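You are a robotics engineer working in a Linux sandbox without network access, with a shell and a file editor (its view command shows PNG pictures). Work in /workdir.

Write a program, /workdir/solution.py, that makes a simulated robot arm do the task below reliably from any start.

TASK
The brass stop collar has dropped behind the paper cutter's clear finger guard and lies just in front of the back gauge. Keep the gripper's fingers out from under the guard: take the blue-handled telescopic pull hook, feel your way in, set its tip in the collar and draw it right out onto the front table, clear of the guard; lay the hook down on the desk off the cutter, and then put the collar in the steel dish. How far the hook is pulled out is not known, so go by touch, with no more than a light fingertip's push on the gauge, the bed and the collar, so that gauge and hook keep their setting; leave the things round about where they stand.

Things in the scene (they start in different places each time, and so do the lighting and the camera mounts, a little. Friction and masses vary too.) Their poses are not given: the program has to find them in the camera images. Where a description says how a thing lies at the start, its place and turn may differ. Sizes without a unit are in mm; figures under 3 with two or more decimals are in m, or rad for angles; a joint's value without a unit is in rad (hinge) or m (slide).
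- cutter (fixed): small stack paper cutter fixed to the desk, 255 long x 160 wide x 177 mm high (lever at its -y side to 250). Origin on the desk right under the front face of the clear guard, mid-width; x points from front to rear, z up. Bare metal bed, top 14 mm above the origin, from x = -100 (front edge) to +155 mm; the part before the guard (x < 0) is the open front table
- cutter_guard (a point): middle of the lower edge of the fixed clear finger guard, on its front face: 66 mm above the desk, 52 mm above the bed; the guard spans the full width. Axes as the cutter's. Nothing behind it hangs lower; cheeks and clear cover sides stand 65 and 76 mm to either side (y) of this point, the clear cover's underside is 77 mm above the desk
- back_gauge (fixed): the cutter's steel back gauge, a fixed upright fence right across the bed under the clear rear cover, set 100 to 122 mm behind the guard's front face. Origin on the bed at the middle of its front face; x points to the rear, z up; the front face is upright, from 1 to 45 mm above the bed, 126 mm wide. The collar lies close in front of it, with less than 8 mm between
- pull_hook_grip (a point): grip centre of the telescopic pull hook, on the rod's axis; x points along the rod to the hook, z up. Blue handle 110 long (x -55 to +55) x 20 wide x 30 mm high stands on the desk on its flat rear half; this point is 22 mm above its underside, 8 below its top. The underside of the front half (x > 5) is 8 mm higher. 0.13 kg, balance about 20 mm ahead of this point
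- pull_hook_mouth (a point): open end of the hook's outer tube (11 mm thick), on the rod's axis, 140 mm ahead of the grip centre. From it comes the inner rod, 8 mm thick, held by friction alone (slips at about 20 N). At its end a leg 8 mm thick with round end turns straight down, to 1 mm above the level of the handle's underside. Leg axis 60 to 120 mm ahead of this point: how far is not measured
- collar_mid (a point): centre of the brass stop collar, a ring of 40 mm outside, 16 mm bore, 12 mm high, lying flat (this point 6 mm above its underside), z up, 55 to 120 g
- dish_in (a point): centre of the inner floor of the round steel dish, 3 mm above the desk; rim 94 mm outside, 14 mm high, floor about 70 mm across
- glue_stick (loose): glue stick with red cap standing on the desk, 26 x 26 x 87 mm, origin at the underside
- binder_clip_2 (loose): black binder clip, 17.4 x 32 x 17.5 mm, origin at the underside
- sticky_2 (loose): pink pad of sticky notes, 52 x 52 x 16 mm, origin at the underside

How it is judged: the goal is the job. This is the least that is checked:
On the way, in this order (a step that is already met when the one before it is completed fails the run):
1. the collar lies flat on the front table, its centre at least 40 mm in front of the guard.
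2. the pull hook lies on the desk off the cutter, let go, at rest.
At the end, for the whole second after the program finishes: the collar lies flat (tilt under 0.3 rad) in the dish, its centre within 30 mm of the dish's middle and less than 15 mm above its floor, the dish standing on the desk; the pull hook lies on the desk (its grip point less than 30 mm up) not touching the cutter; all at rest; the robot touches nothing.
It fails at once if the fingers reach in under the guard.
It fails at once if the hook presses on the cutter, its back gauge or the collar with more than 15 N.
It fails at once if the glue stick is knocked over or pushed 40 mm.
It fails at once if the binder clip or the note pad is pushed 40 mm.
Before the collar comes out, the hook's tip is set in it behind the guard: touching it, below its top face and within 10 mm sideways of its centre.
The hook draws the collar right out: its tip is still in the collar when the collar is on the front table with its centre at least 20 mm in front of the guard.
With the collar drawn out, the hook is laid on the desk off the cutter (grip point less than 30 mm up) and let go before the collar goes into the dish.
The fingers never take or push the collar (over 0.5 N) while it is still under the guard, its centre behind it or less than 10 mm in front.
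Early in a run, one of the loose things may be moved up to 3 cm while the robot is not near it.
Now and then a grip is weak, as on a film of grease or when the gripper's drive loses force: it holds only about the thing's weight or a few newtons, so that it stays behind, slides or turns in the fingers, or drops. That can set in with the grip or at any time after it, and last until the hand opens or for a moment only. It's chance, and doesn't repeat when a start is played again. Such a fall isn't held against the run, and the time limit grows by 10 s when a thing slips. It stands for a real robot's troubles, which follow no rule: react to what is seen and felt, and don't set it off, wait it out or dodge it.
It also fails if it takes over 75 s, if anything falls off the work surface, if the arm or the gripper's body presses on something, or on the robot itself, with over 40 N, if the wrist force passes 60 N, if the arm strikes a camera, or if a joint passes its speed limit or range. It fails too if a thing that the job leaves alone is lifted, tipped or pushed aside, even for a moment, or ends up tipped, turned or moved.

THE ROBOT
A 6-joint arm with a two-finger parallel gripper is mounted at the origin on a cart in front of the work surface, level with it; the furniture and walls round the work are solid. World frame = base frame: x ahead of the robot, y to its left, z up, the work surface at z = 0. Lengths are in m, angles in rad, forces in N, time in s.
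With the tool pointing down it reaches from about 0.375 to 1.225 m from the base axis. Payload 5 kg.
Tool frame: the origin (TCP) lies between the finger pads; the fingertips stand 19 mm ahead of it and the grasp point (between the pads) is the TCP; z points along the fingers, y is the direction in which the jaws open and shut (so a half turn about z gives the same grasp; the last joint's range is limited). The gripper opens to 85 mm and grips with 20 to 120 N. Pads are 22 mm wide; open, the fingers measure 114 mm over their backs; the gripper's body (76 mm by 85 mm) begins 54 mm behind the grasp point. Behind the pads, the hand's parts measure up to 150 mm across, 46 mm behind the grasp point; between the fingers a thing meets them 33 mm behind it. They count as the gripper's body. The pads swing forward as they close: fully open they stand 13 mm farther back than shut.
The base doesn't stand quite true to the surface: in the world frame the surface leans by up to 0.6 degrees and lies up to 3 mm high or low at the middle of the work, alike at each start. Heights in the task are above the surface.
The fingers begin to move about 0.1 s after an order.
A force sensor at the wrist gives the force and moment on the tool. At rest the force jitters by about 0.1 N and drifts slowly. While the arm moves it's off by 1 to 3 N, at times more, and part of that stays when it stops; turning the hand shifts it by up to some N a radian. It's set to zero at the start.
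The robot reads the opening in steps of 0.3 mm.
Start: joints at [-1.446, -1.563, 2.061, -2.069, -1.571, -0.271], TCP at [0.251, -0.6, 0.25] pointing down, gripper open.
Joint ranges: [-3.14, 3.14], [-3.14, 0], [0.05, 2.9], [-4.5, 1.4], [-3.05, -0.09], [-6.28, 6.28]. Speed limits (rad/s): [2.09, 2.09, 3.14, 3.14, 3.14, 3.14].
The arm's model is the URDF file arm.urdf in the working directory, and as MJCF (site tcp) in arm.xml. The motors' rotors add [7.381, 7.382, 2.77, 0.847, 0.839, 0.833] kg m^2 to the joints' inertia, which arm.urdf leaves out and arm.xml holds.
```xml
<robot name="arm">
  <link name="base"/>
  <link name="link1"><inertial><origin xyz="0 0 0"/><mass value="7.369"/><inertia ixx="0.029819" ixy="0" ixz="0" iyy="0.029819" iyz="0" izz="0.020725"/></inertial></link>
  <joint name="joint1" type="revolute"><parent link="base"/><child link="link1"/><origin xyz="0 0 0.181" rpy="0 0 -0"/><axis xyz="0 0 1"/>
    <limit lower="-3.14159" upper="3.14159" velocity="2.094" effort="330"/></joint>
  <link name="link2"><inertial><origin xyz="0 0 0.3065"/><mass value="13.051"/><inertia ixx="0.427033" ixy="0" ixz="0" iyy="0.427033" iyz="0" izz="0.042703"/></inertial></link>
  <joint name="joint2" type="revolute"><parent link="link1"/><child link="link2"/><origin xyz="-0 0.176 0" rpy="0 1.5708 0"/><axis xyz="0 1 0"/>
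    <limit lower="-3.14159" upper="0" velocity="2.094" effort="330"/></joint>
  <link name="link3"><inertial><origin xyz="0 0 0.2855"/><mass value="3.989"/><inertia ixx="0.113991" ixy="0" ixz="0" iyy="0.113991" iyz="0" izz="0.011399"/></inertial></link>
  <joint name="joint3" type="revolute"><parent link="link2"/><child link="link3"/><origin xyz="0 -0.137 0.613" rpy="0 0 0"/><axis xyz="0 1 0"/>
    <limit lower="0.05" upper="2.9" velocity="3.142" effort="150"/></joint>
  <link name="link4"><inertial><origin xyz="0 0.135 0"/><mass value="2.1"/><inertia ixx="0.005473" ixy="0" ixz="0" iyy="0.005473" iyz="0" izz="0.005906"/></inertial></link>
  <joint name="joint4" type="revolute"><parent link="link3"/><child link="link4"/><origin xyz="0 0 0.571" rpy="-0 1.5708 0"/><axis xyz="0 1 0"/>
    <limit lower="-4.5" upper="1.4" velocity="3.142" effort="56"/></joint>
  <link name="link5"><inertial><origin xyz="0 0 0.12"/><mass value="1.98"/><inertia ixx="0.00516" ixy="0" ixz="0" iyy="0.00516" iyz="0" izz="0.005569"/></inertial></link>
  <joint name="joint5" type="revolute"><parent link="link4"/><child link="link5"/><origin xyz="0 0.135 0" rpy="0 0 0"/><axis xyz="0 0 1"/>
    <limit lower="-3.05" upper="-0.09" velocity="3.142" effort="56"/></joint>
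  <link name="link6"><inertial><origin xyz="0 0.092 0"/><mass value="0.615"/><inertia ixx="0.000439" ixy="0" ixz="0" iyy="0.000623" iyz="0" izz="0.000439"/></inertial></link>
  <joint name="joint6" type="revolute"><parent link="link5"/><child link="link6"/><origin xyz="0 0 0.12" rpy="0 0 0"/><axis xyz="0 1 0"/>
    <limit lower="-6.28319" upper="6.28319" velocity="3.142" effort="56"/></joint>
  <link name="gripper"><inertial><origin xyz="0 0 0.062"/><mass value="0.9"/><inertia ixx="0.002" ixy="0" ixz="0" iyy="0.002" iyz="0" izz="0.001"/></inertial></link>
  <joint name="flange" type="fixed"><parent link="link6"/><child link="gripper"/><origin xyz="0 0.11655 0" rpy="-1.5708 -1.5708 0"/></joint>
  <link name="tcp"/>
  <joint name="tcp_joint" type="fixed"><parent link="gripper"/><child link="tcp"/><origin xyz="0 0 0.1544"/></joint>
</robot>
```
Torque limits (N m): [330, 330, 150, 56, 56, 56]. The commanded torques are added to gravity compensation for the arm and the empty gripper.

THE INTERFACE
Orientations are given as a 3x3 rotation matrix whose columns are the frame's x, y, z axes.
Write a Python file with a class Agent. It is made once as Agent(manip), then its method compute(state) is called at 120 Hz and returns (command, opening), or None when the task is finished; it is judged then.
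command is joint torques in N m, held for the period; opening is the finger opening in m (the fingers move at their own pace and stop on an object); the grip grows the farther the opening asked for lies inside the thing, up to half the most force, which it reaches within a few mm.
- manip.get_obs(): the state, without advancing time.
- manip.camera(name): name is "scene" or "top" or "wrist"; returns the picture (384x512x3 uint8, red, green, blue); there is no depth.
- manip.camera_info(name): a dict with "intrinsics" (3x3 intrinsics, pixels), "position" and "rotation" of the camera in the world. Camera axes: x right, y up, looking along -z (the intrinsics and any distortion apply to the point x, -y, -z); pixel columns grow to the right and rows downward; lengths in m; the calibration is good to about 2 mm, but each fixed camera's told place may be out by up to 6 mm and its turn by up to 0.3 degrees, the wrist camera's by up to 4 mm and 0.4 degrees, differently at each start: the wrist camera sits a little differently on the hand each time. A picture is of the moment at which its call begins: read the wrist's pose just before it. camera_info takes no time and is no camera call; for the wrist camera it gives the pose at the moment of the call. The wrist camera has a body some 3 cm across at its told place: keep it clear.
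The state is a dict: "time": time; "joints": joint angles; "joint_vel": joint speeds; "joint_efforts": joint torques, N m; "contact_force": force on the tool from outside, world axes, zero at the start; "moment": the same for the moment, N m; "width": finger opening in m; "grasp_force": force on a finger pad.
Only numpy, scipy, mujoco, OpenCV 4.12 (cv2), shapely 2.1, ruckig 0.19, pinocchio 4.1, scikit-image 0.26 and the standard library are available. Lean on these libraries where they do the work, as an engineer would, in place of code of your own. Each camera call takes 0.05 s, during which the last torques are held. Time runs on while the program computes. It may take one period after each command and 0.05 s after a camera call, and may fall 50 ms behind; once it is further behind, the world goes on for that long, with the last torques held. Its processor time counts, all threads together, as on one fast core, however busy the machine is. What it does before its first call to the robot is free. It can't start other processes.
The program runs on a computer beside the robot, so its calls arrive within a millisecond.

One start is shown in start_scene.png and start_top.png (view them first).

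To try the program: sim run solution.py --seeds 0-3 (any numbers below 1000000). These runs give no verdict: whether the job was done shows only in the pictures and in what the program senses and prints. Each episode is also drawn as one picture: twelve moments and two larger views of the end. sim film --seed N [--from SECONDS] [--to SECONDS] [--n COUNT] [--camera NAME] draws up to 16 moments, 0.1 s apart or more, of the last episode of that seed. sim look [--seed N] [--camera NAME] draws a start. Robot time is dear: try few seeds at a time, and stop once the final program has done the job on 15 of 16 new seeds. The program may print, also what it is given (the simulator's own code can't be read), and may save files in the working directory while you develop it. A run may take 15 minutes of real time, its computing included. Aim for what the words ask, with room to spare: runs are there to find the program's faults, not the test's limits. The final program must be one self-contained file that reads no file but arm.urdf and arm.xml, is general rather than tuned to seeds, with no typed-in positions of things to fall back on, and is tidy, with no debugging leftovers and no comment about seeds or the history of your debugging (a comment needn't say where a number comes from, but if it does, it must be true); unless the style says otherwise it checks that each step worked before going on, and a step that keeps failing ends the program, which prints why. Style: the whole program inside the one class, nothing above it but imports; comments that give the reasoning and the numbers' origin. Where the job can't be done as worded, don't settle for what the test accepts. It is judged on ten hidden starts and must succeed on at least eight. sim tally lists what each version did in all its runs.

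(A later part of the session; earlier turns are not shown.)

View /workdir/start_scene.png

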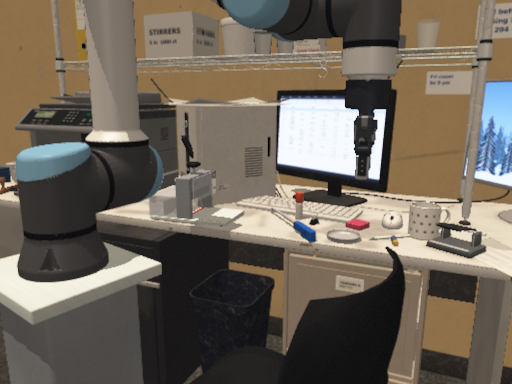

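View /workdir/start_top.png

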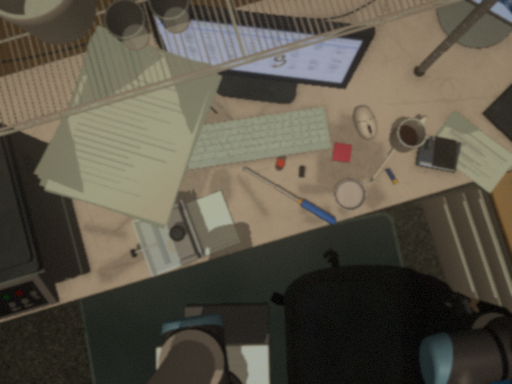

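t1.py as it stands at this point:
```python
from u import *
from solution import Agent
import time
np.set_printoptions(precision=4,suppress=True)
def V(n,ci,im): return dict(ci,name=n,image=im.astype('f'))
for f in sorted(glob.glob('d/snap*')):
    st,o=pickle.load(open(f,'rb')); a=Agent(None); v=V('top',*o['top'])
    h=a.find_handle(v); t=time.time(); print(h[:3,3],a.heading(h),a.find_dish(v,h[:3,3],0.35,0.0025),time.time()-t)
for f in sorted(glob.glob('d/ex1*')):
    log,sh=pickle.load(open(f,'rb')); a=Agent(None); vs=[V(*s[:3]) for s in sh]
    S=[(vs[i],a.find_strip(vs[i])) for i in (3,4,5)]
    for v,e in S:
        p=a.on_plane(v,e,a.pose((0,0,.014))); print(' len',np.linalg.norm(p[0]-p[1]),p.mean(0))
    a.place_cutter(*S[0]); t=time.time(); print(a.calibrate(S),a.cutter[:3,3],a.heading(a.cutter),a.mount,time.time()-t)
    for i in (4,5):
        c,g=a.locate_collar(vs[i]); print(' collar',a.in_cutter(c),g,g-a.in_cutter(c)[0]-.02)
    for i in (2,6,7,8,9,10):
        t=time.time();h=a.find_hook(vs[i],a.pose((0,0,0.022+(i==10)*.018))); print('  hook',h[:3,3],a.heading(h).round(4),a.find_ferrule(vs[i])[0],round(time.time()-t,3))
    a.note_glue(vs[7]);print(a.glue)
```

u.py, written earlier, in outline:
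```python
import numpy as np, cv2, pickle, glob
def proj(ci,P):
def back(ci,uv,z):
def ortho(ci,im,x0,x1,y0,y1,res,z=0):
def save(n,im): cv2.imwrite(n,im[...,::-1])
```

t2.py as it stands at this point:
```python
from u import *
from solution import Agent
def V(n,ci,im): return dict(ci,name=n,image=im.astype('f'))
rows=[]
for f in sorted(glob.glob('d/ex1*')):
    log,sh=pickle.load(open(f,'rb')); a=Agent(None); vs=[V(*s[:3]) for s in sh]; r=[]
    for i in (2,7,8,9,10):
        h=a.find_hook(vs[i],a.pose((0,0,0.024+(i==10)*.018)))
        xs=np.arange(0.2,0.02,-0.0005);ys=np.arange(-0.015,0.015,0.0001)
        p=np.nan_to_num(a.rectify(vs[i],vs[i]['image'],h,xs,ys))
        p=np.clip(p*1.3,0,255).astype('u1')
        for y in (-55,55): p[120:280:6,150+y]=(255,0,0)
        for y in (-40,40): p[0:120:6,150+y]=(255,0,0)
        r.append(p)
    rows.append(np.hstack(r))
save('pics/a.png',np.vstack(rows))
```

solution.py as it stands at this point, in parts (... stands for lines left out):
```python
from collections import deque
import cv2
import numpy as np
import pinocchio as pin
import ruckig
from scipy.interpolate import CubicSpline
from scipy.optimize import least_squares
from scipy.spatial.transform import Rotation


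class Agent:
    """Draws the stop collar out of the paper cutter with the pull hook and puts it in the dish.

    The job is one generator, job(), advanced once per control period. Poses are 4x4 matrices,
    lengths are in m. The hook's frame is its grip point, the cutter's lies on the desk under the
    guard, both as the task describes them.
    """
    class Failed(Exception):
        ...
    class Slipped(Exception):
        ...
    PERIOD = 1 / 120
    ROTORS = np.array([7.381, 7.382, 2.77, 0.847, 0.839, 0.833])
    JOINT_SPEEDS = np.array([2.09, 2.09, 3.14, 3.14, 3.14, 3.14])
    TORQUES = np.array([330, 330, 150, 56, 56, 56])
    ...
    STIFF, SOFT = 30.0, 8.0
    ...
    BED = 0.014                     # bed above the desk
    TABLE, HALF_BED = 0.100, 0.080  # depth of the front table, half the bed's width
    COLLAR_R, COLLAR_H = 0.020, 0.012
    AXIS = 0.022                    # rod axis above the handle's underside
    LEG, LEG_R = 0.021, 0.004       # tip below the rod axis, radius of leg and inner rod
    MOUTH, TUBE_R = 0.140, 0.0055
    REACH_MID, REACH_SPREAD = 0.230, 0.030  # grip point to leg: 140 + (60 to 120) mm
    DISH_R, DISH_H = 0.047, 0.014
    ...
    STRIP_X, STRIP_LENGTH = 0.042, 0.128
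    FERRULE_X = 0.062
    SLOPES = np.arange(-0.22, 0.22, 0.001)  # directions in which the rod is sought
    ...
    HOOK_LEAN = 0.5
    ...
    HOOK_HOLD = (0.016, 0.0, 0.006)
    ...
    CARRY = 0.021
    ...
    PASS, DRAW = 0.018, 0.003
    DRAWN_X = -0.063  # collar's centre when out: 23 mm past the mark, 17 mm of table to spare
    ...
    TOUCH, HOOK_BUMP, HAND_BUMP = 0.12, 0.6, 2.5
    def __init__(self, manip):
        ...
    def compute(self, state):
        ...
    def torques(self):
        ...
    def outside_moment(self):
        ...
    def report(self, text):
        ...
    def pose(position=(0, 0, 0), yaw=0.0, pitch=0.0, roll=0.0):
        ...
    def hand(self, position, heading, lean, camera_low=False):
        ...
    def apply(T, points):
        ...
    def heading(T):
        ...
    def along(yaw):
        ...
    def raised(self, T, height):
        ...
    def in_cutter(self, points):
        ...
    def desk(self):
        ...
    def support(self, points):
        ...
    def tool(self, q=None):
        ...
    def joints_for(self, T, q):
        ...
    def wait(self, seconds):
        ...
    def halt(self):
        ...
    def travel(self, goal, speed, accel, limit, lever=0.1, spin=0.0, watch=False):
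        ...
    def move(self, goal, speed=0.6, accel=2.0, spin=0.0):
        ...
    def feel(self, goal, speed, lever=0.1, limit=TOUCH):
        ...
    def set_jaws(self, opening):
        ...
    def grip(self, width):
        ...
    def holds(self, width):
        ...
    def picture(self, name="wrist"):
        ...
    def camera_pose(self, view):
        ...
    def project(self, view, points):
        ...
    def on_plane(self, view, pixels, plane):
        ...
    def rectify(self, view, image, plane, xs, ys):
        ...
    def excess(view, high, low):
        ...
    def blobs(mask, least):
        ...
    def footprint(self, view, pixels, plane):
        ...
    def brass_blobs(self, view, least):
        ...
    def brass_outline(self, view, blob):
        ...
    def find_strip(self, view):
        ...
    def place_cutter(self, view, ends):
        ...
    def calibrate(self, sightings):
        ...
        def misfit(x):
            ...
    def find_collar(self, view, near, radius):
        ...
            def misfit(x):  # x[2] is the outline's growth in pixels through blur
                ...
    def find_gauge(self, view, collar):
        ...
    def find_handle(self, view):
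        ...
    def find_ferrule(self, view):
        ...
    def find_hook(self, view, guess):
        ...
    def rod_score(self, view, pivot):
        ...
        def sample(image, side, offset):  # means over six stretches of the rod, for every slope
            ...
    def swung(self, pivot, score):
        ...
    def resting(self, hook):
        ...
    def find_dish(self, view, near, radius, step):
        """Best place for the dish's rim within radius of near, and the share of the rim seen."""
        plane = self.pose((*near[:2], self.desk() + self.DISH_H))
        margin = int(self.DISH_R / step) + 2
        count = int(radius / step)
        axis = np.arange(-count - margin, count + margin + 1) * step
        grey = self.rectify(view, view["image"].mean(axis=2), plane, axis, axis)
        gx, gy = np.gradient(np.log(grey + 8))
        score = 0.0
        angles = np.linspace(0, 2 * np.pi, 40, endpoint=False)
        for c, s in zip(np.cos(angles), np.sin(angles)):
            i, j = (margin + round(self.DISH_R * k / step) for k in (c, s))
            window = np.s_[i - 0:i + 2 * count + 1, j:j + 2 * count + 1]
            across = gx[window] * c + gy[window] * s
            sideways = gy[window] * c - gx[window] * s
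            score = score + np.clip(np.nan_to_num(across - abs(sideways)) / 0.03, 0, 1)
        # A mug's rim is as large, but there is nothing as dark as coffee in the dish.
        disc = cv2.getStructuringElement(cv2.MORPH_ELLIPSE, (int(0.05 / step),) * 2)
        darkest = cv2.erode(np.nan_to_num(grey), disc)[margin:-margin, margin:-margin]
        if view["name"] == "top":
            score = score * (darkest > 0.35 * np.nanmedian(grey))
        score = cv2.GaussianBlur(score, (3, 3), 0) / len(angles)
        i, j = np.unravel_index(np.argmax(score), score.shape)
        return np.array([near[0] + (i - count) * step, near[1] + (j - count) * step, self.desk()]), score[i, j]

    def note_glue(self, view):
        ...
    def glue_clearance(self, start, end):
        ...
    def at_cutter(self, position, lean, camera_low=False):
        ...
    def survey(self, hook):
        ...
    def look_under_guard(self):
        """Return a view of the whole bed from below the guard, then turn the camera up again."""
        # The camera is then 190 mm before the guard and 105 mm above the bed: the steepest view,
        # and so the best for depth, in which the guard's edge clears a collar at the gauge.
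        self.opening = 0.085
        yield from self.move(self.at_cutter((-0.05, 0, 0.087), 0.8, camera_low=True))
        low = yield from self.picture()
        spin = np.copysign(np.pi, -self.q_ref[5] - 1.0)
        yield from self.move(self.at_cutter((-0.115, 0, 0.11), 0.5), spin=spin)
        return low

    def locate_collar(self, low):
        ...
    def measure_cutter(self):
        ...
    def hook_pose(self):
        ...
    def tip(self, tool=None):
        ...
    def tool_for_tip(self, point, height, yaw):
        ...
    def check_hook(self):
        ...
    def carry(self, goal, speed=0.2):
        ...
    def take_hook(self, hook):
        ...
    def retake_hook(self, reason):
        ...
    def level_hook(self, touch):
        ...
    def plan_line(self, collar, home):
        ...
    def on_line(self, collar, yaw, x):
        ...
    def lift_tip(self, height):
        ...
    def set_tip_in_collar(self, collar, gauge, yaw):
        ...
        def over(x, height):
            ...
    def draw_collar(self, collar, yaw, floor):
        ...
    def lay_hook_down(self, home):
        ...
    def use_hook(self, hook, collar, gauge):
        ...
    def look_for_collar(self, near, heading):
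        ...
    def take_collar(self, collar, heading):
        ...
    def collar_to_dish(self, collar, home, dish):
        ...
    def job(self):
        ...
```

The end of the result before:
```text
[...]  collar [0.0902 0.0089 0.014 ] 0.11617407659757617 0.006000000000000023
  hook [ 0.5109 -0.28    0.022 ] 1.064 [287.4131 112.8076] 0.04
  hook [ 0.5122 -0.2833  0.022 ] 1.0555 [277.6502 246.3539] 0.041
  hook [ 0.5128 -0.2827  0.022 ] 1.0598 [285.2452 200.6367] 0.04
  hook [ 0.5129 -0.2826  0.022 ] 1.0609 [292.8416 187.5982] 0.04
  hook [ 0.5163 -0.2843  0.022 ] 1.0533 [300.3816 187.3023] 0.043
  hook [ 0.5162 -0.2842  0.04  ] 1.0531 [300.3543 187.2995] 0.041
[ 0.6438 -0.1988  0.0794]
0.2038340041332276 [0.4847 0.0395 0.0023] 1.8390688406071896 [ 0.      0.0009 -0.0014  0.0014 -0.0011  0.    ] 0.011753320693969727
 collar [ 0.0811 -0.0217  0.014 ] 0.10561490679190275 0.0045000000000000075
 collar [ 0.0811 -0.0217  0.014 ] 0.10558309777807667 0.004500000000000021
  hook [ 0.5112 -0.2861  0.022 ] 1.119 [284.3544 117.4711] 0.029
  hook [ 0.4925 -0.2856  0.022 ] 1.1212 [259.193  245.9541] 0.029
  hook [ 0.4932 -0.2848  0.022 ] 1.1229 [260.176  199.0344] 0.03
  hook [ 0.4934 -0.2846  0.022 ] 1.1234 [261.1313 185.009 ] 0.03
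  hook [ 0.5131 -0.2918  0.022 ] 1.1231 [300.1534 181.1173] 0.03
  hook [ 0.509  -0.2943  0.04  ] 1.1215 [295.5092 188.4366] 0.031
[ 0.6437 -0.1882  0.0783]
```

```bash
cd /workdir; python - <<'E'
s=open('solution.py').read()
a=s.index("        plane = self.pose((*near[:2], self.desk() + self.DISH_H))"); b=s.index("        i, j = np.unravel_index")
s=s[:a]+'''        plane = self.pose((*near[:2], self.desk() + self.DISH_H))
        margin, count = int(0.056 / step), int(radius / step)
        axis = np.arange(-count - margin, count + margin + 1) * step
        light = np.log(self.rectify(view, view["image"].mean(axis=2), plane, axis, axis) + 8)

        def shifted(distance, angle):
            i, j = margin + np.rint(distance * self.along(angle)[:2] / step).astype(int)
            return light[i:i + 2 * count + 1, j:j + 2 * count + 1]

        # The sloping wall is a ring darker than both the floor inside and the desk outside, which
        # also tells it from a mug with its bright rim.
        score, angles = 0.0, np.linspace(0, 2 * np.pi, 40, endpoint=False)
        for angle in angles:
            dip = np.minimum(shifted(0.034, angle), shifted(0.052, angle)) - shifted(0.044, angle)
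            score = score + np.clip(np.nan_to_num(dip) / 0.15, -0.5, 1)
        score = cv2.GaussianBlur(score, (0, 0), 0.002 / step) / len(angles)
'''+s[b:]
open('solution.py','w').write(s)
E
python t1.py | head -8
cat > mkdev.py <<'E'
s=open('solution.py').read().replace('class Agent:','class Base:')
s+='''

import pickle, time, os
class Agent(Base):
    def __init__(s,m):
        super().__init__(m); s.log=[]; s.views=[]; s.msgs=[]
    def picture(s,name="wrist"):
        v=yield from Base.picture(s,name)
        import sys
        s.views.append(dict(v,image=v["image"].astype("u1"),t=s.state["time"],who=sys._getframe(1).f_code.co_name,mount=s.mount.copy(),cutter=s.cutter.copy(),in_hand=s.in_hand))
        return v
    def report(s,t):
        Base.report(s,t); s.msgs.append((s.state["time"],t))
    def dump(s):
        p=np.array(s.manip.camera_info("top")["position"])
        n="%d"%(abs(p).sum()*1e6%100000); print("log",n)
        pickle.dump((np.array(s.log),s.views,s.msgs),open(f"d/run_{n}.pkl","wb"))
    def compute(s,st):
        try: r=Base.compute(s,st)
        except Exception:
            import traceback; print(traceback.format_exc()); r=None
        tip=s.in_cutter(s.tip(s.tool())) if s.in_hand is not None else np.zeros(3)
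        s.log.append(np.r_[st["time"],s.tool()[:3,3],st["contact_force"],s.moments[-1]-s.tare,st["width"],st["grasp_force"],tip,s.q_ref-s.state["joints"]])
        if r is None or st["time"]>80: s.dump(); return None
        return r
'''
open('dev.py','w').write(s)
E
python mkdev.py; sim run dev.py --seeds 0-3
```

```text
[ 0.5203 -0.3155  0.022 ] 0.9779567093220232 (array([ 0.5753, -0.4205,  0.    ]), np.float32(0.3480717)) 0.0380096435546875
[ 0.5048 -0.2695  0.022 ] 1.024816533376203 (array([ 0.5748, -0.322 ,  0.    ]), np.float32(0.77039057)) 0.0345606803894043
[ 0.5114 -0.2931  0.022 ] 1.114874590809272 (array([ 0.6114, -0.3731,  0.    ]), np.float32(0.6330999)) 0.03354835510253906
[ 0.5158 -0.283   0.022 ] 1.050196919434353 (array([ 0.6058, -0.343 ,  0.    ]), np.float32(0.6527112)) 0.0348665714263916
[ 0.5044 -0.2749  0.022 ] 1.0081861773003586 (array([ 0.5819, -0.3449,  0.    ]), np.float32(0.7330694)) 0.041074514389038086
[ 0.5099 -0.2912  0.022 ] 0.9430926098574783 (array([ 0.5724, -0.3737,  0.    ]), np.float32(0.80101335)) 0.04078221321105957
[ 0.5048 -0.2708  0.022 ] 1.095142864131115 (array([ 0.5748, -0.3208,  0.    ]), np.float32(0.65486866)) 0.03331756591796875
[ 0.509  -0.2964  0.022 ] 1.0372368984765292 (array([ 0.5815, -0.3564,  0.    ]), np.float32(0.73869276)) 0.03256034851074219
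seed 0: ran (5.65 s)
  peaks (forces smoothed over 0.04 s; joint_speed as a share of its limit): {'wrist_N': 3.23, 'joint_speed': 0.79}
  printed:
      4.3 s  giving up: the cutter's red strip is not to be seen from close by
    log 81095
seed 1: ran (5.71 s)
  peaks (forces smoothed over 0.04 s; joint_speed as a share of its limit): {'wrist_N': 3.32, 'joint_speed': 0.79}
  printed:
      4.4 s  giving up: the cutter's red strip is not to be seen from close by
    log 87048
seed 2: ran (5.65 s)
  peaks (forces smoothed over 0.04 s; joint_speed as a share of its limit): {'wrist_N': 3.17, 'joint_speed': 0.79}
  printed:
      4.3 s  giving up: the cutter's red strip is not to be seen from close by
    log 9671
seed 3: ran (5.64 s)
  peaks (forces smoothed over 0.04 s; joint_speed as a share of its limit): {'wrist_N': 3.24, 'joint_speed': 0.79}
  printed:
      4.3 s  giving up: the cutter's red strip is not to be seen from close by
    log 20297
seed 0 drawn, picture: /workdir/pics/film_16_0.png
seed 1 drawn, picture: /workdir/pics/film_16_1.png
seed 2 drawn, picture: /workdir/pics/film_16_2.png
seed 3 drawn, picture: /workdir/pics/film_16_3.png
4 run
```

```bash
cd /workdir; cat > sheet.py <<'E'
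from u import *
import sys
ims=[]
sel=sys.argv[2] if len(sys.argv)>2 else None
for n in sys.argv[1].split(','):
    L,vs,ms=pickle.load(open(f'd/run_{n}.pkl','rb'))
    for i,v in enumerate(vs):
        t=v['t'];who=v['who']
        if sel and not eval(sel): continue
        im=v['image'].copy(); cv2.putText(im,f"{n} {i} {t:.1f} {who}",(4,378),0,.5,(255,255,0)); ims.append(im)
ims=ims[:20]; ims+=[0*ims[0]]*(-len(ims)%4)
save('pics/a.png',np.vstack([np.hstack(ims[i:i+4]) for i in range(0,len(ims),4)]))
E
python sheet.py 81095,87048 'i>0'
```

View /workdir/pics/a.png

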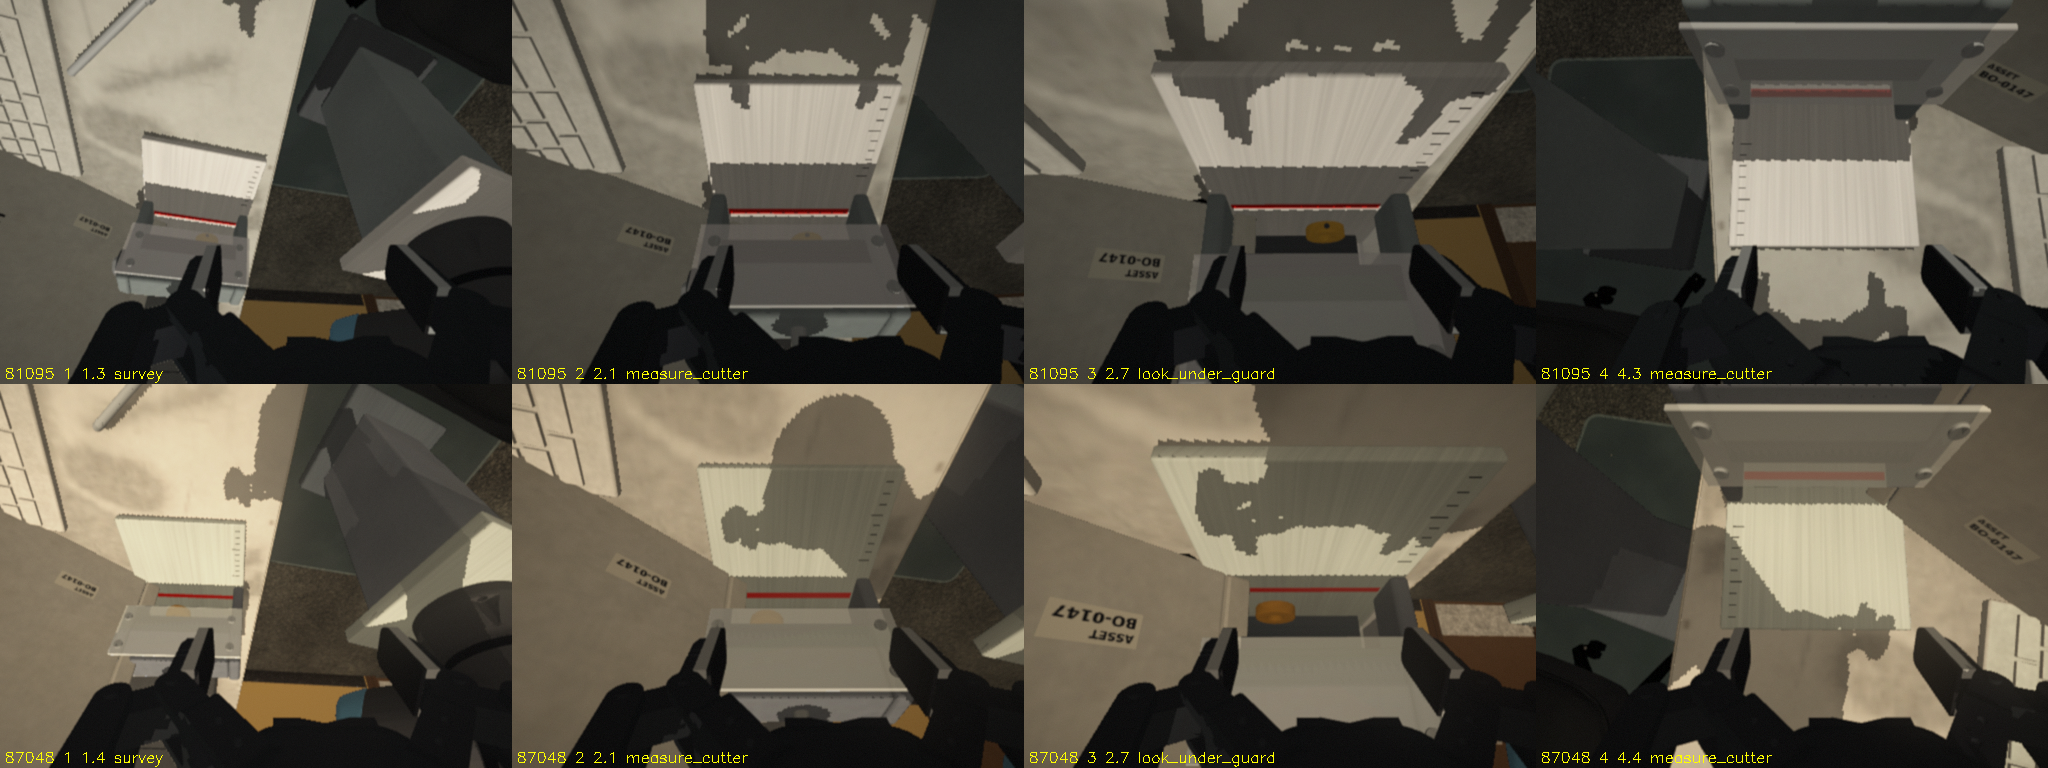

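```bash
cd /workdir; sed -i 's/self.at_cutter((-0.115, 0, 0.11), 0.5), spin=spin/self.at_cutter((-0.18, 0, 0.095), 0.65), spin=spin/' solution.py; python mkdev.py; sim run dev.py --seeds 0-3
```

```text
seed 0: ran (29.38 s)
  peaks (forces smoothed over 0.04 s; joint_speed as a share of its limit): {'wrist_N': 13.91, 'joint_speed': 0.8}
  printed:
      4.4 s  cutter at [0.492 0.041 0.003], fitted to 0.3 px
      4.4 s  collar [0.0958 0.0239 0.014 ] gauge 0.1233
      9.8 s  bed felt, the tip is +0.1 mm from where it was thought
     12.7 s  gauge felt, the hook is pulled out 115 mm
     14.3 s  tip down to -0.1 mm above the bed
     21.2 s  collar out at [-0.0655  0.0201  0.014 ] expected [-0.063   0.0207  0.014 ]
     21.2 s  dish [ 0.57455555 -0.42052881  0.00253748] 0.3384113013744354
     25.5 s  dish [ 0.57355555 -0.42752881  0.00253748] 0.35938239097595215
     28.1 s  the collar lies in the dish, 0 mm from its middle
    log 81095
seed 1: ran (31.11 s)
  peaks (forces smoothed over 0.04 s; joint_speed as a share of its limit): {'wrist_N': 13.68, 'joint_speed': 0.8}
  printed:
      4.5 s  cutter at [0.49  0.076 0.002], fitted to 0.8 px
      4.5 s  collar [ 0.0854 -0.0272  0.014 ] gauge 0.1099
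      9.7 s  bed felt, the tip is +1.2 mm from where it was thought
     14.9 s  gauge felt, the hook is pulled out 69 mm
     16.5 s  tip down to -0.0 mm above the bed
     23.0 s  collar out at [-0.064   0.0188  0.014 ] expected [-0.063   0.0187  0.014 ]
     23.1 s  dish [ 0.57263671 -0.32197969  0.00233366] 0.7434521913528442
     27.2 s  dish [ 0.57963671 -0.33497969  0.00233366] 0.3051888942718506
     29.8 s  the collar lies in the dish, 0 mm from its middle
    log 87048
seed 2: ran (28.55 s)
  peaks (forces smoothed over 0.04 s; joint_speed as a share of its limit): {'wrist_N': 12.21, 'joint_speed': 0.8}
  printed:
      4.4 s  cutter at [0.487 0.043 0.002], fitted to 0.1 px
      4.4 s  collar [0.0901 0.0089 0.014 ] gauge 0.1151
      9.6 s  bed felt, the tip is -0.1 mm from where it was thought
     12.3 s  gauge felt, the hook is pulled out 118 mm
     13.9 s  tip down to 0.0 mm above the bed
     20.5 s  collar out at [-0.0623  0.0171  0.014 ] expected [-0.063   0.0158  0.014 ]
     20.6 s  dish [ 0.61417867 -0.31607568  0.00231458] 0.5938645601272583
     24.7 s  dish [ 0.61117867 -0.31907568  0.00231458] 0.4431594908237457
     27.2 s  the collar lies in the dish, 1 mm from its middle
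    log 9671
seed 3: ran (30.22 s, 0.06 s of it while the program computed)
  peaks (forces smoothed over 0.04 s; joint_speed as a share of its limit): {'wrist_N': 13.93, 'joint_speed': 0.8}
  printed:
      4.4 s  cutter at [0.485 0.04  0.003], fitted to 0.2 px
      4.4 s  collar [ 0.0811 -0.0216  0.014 ] gauge 0.1056
      9.5 s  bed felt, the tip is +1.1 mm from where it was thought
     14.1 s  gauge felt, the hook is pulled out 78 mm
     15.8 s  tip down to -0.0 mm above the bed
     22.0 s  collar out at [-0.0635  0.014   0.014 ] expected [-0.063   0.0145  0.014 ]
     22.1 s  dish [ 0.61294511 -0.37029847  0.00267481] 0.6301223039627075
     26.3 s  dish [ 0.61294511 -0.37329847  0.00267481] 0.30668073892593384
     28.9 s  the collar lies in the dish, 0 mm from its middle
    log 20297
seed 0 drawn, picture: /workdir/pics/film_20_0.png
seed 1 drawn, picture: /workdir/pics/film_20_1.png
seed 2 drawn, picture: /workdir/pics/film_20_2.png
seed 3 drawn, picture: /workdir/pics/film_20_3.png
4 run
```

```bash
cd /workdir; cat > pl.py <<'E'
from u import *
import sys
L,vs,ms=pickle.load(open(f'd/run_{sys.argv[1]}.pkl','rb'))
a,b=map(float,sys.argv[2:4]) if len(sys.argv)>2 else (0,99)
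L=L[(L[:,0]>a)&(L[:,0]<b)]
plot('pics/b.png',L[:,0],[('z',L[:,3]),('F',L[:,4:7]),('M',L[:,7:10]),('M clip',L[:,7:10].clip(-.3,.3)),('w',L[:,10]),('gf',L[:,11]),('tip',L[:,12:15].clip(-.12,.13)),('e',L[:,15:21])])
E
python pl.py 87048; python sheet.py 87048 'i>3 and (who!="check_hook" or i%3==0)'
```

View /workdir/pics/b.png

View /workdir/pics/a.png

View /workdir/pics/film_20_1.png

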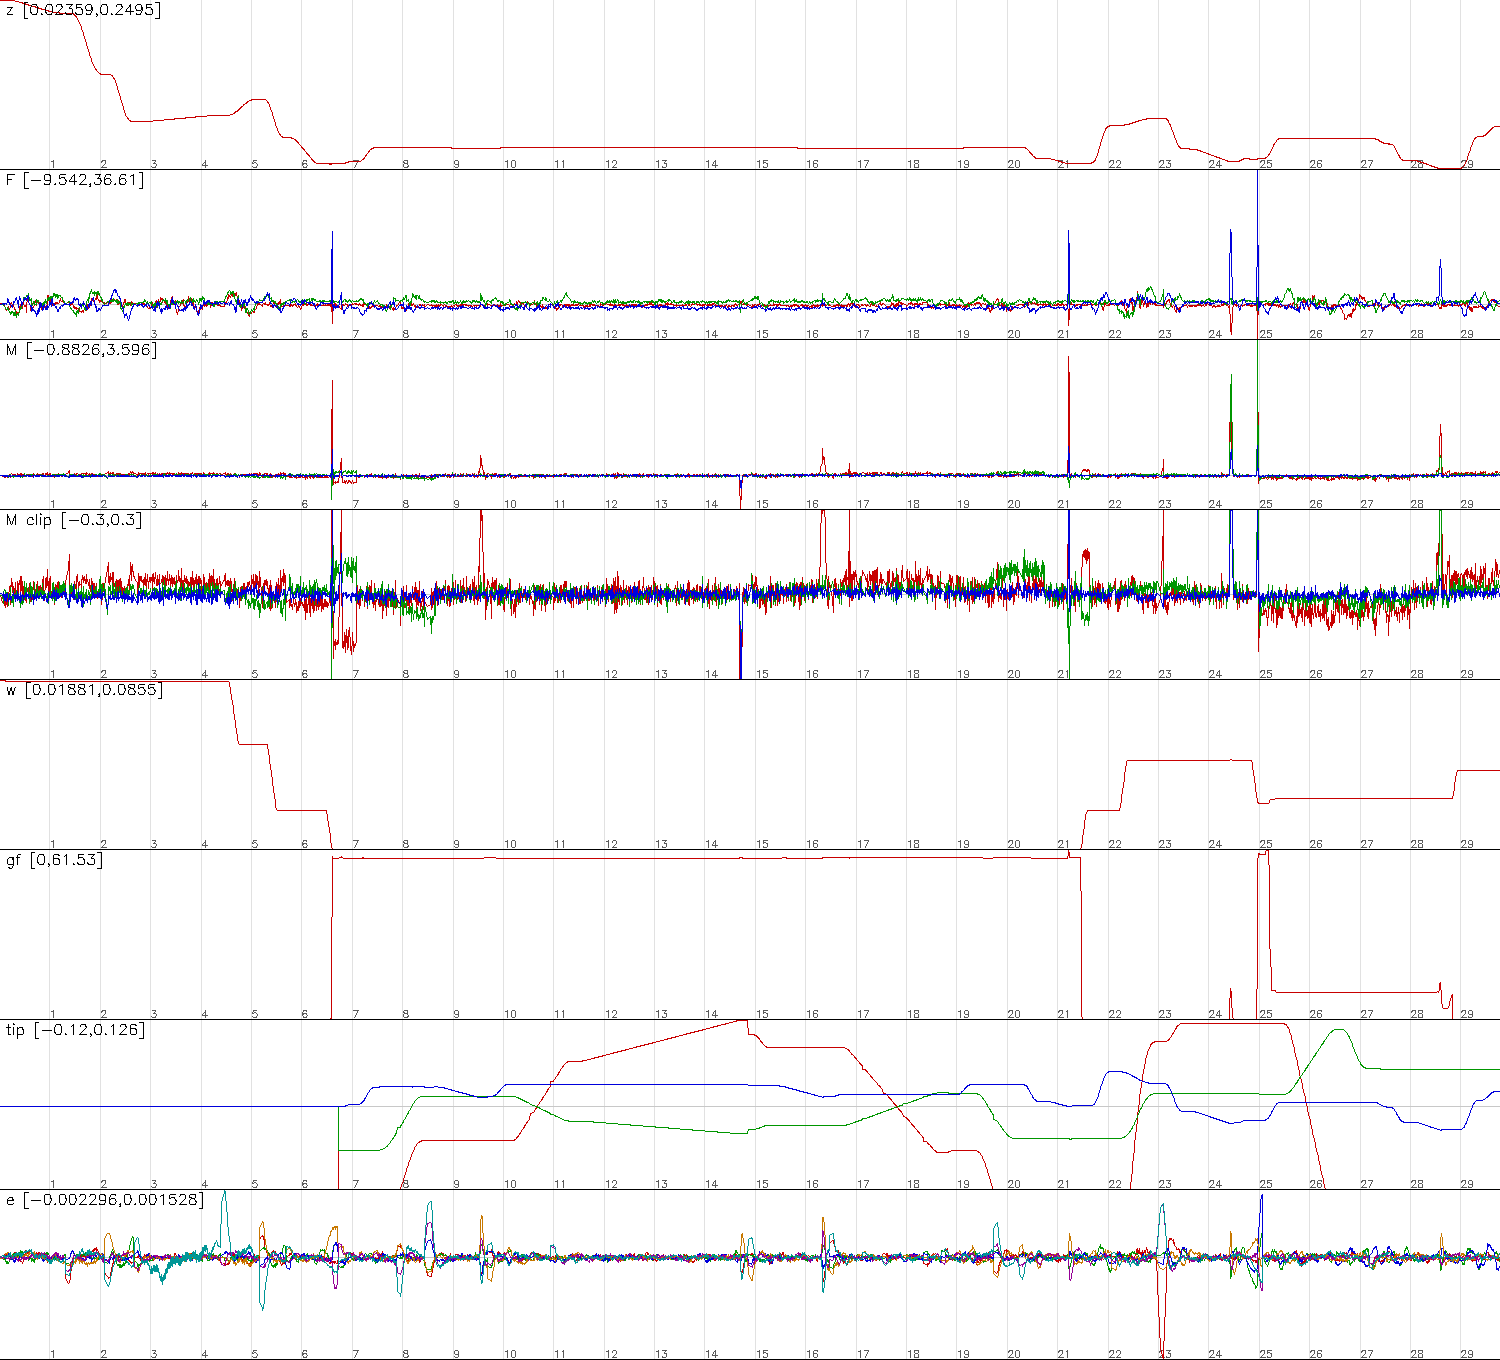

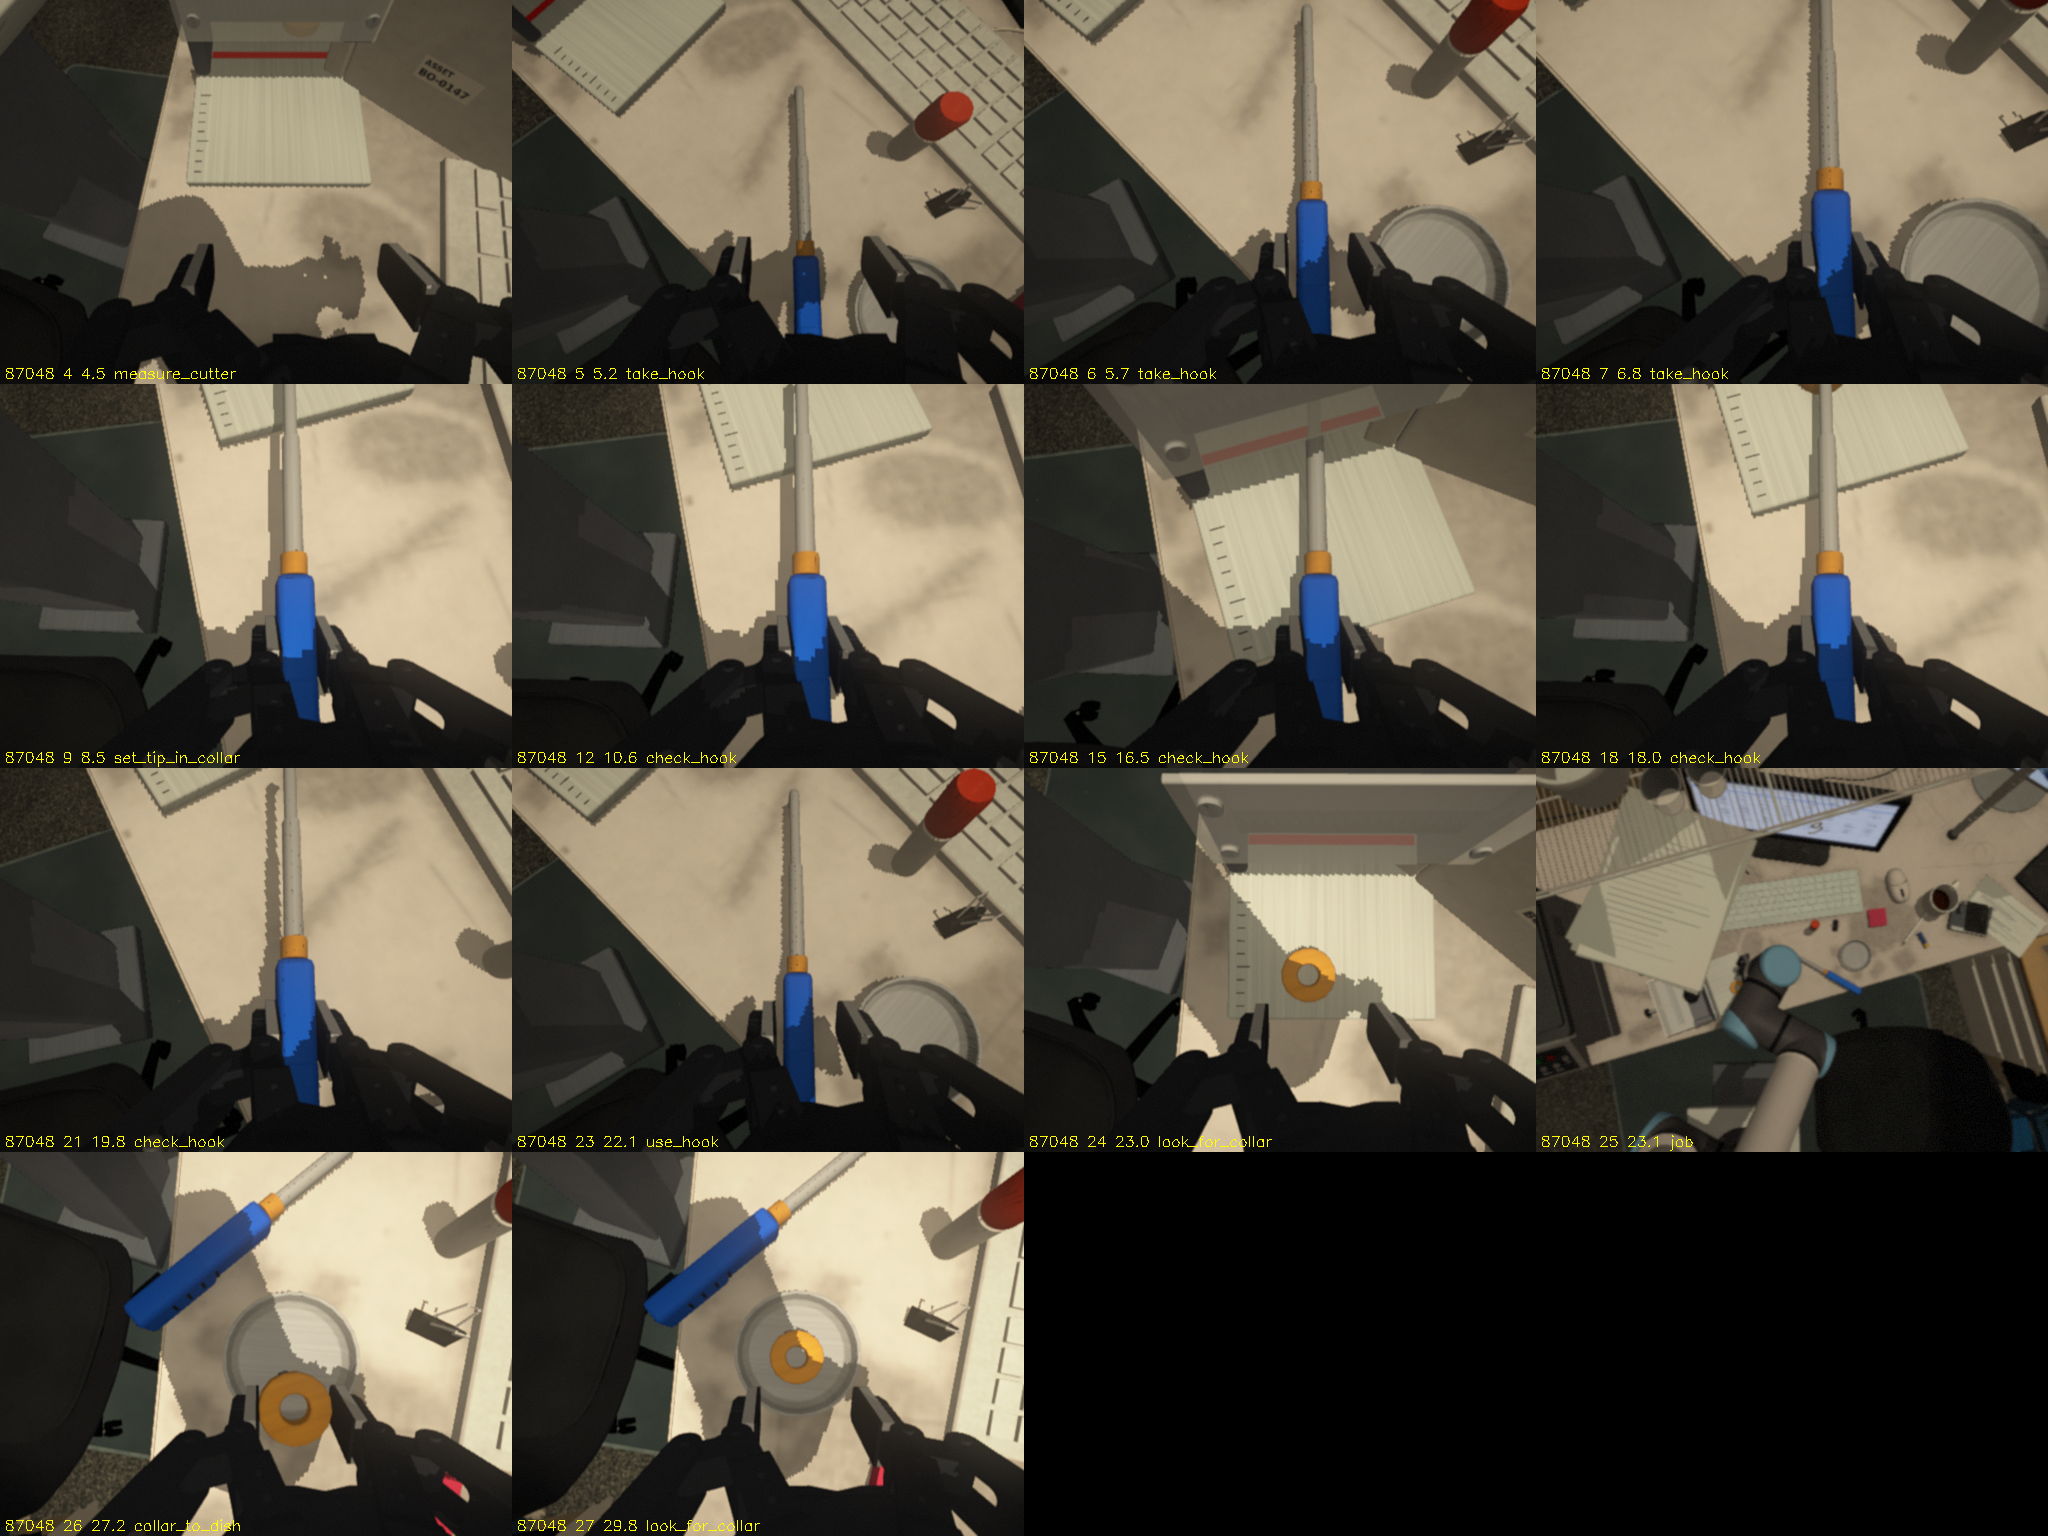

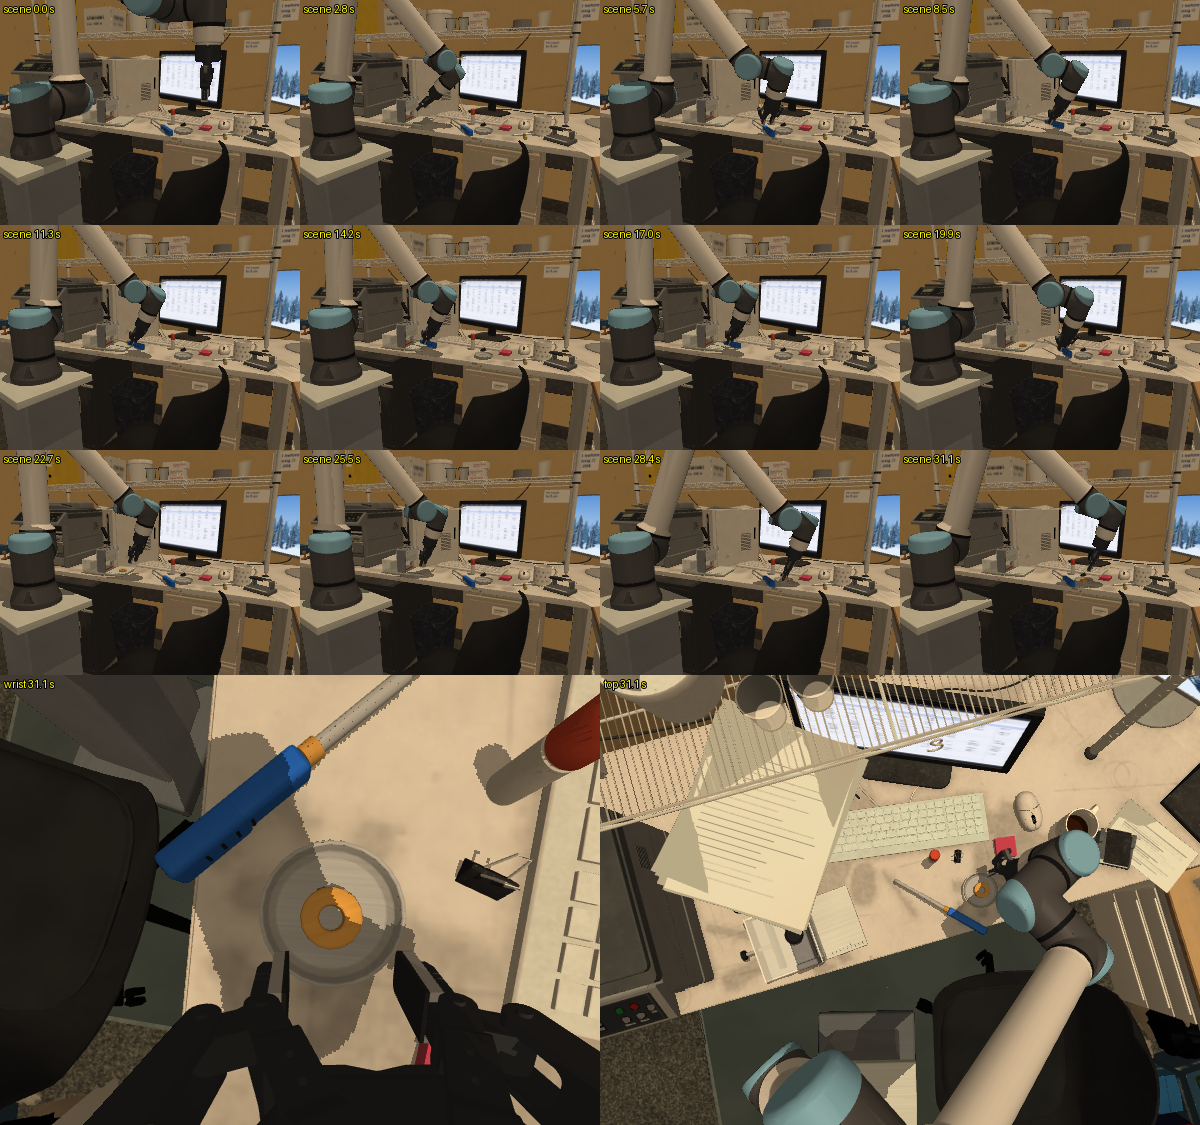

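```bash
cd /workdir; cat > t3.py <<'E'
from u import *
from solution import Agent
import sys
np.set_printoptions(precision=2,suppress=True,linewidth=200)
for f in sorted(glob.glob('d/run_*')):
    L,vs,ms=pickle.load(open(f,'rb')); a=Agent(None)
    P=np.array([a.find_ferrule(dict(v,image=v['image'].astype('f')))[0] for v in vs if v['who']=='check_hook'])
    print(f,np.linalg.norm(P-P[0],axis=1))
    k=(L[:,0]>L[-1,0]-8)&(L[:,10]>.05)&(L[:,0]<L[-1,0]-3); print(' finger touch',(L[k,3].min()-vs[-1]['cutter'][2,3]-.014)*1000)
    low=[v for v in vs if v['who']=='look_under_guard'][0]; low=dict(low,image=low['image'].astype('f')); a.mount=vs[-1]['mount'];a.cutter=vs[-1]['cutter']
    c,g=a.locate_collar(low);x,y,_=a.in_cutter(c)
    xs=np.arange(x+0.008,x+0.04,0.001);ys=np.arange(-.05,.05,.002)
    print(np.median(a.rectify(low,low['image'].mean(2),a.cutter@a.pose((0,0,.015)),xs,ys[abs(ys-y)>.028]),axis=1).round(), (g-x-.02)*1000)
E
python t3.py
```

```text
d/run_20297.pkl [0.   0.04 0.06 0.02 0.12 0.11 0.11 0.1  0.09 0.05 0.05 0.03 0.07 0.07]
 finger touch 16.246050017179194
[83. 83. 83. 83. 83. 83. 83. 83. 83. 83. 82. 81. 77. 73. 69. 63. 56. 50. 45. 41. 36. 34. 33. 32. 32. 32. 32. 32. 32. 32. 32. 32.] 4.500000000000007
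d/run_81095.pkl [0.   0.04 0.13 0.14 0.12 0.14 0.1  0.12 0.11 0.11 0.11 0.12 0.09 0.07 0.05 0.04]
 finger touch 16.318058748832673
[77. 77. 77. 77. 77. 77. 77. 77. 77. 77. 77. 76. 75. 74. 70. 66. 61. 56. 50. 44. 38. 34. 31. 28. 25. 25. 25. 25. 25. 24. 24. 24.] 7.500000000000024
d/run_87048.pkl [0.   0.09 0.07 0.17 0.07 0.03 0.02 0.05 0.03 0.08 0.08 0.08 0.05 0.18]
 finger touch 16.673933377527096
[82. 82. 82. 82. 82. 82. 82. 82. 82. 82. 81. 81. 81. 77. 74. 71. 67. 63. 59. 55. 52. 49. 47. 46. 46. 45. 45. 45. 45. 45. 45. 45.] 4.500000000000021
d/run_9671.pkl [0.   0.3  0.3  0.29 0.28 0.23 0.38 0.3  0.3  0.3  0.29 0.3  0.15 0.04]
 finger touch 16.630807157461916
[76. 77. 76. 76. 76. 76. 76. 76. 76. 76. 76. 75. 74. 71. 68. 64. 60. 54. 48. 43. 40. 37. 34. 33. 32. 32. 32. 32. 32. 32. 32. 32.] 5.000000000000022
```

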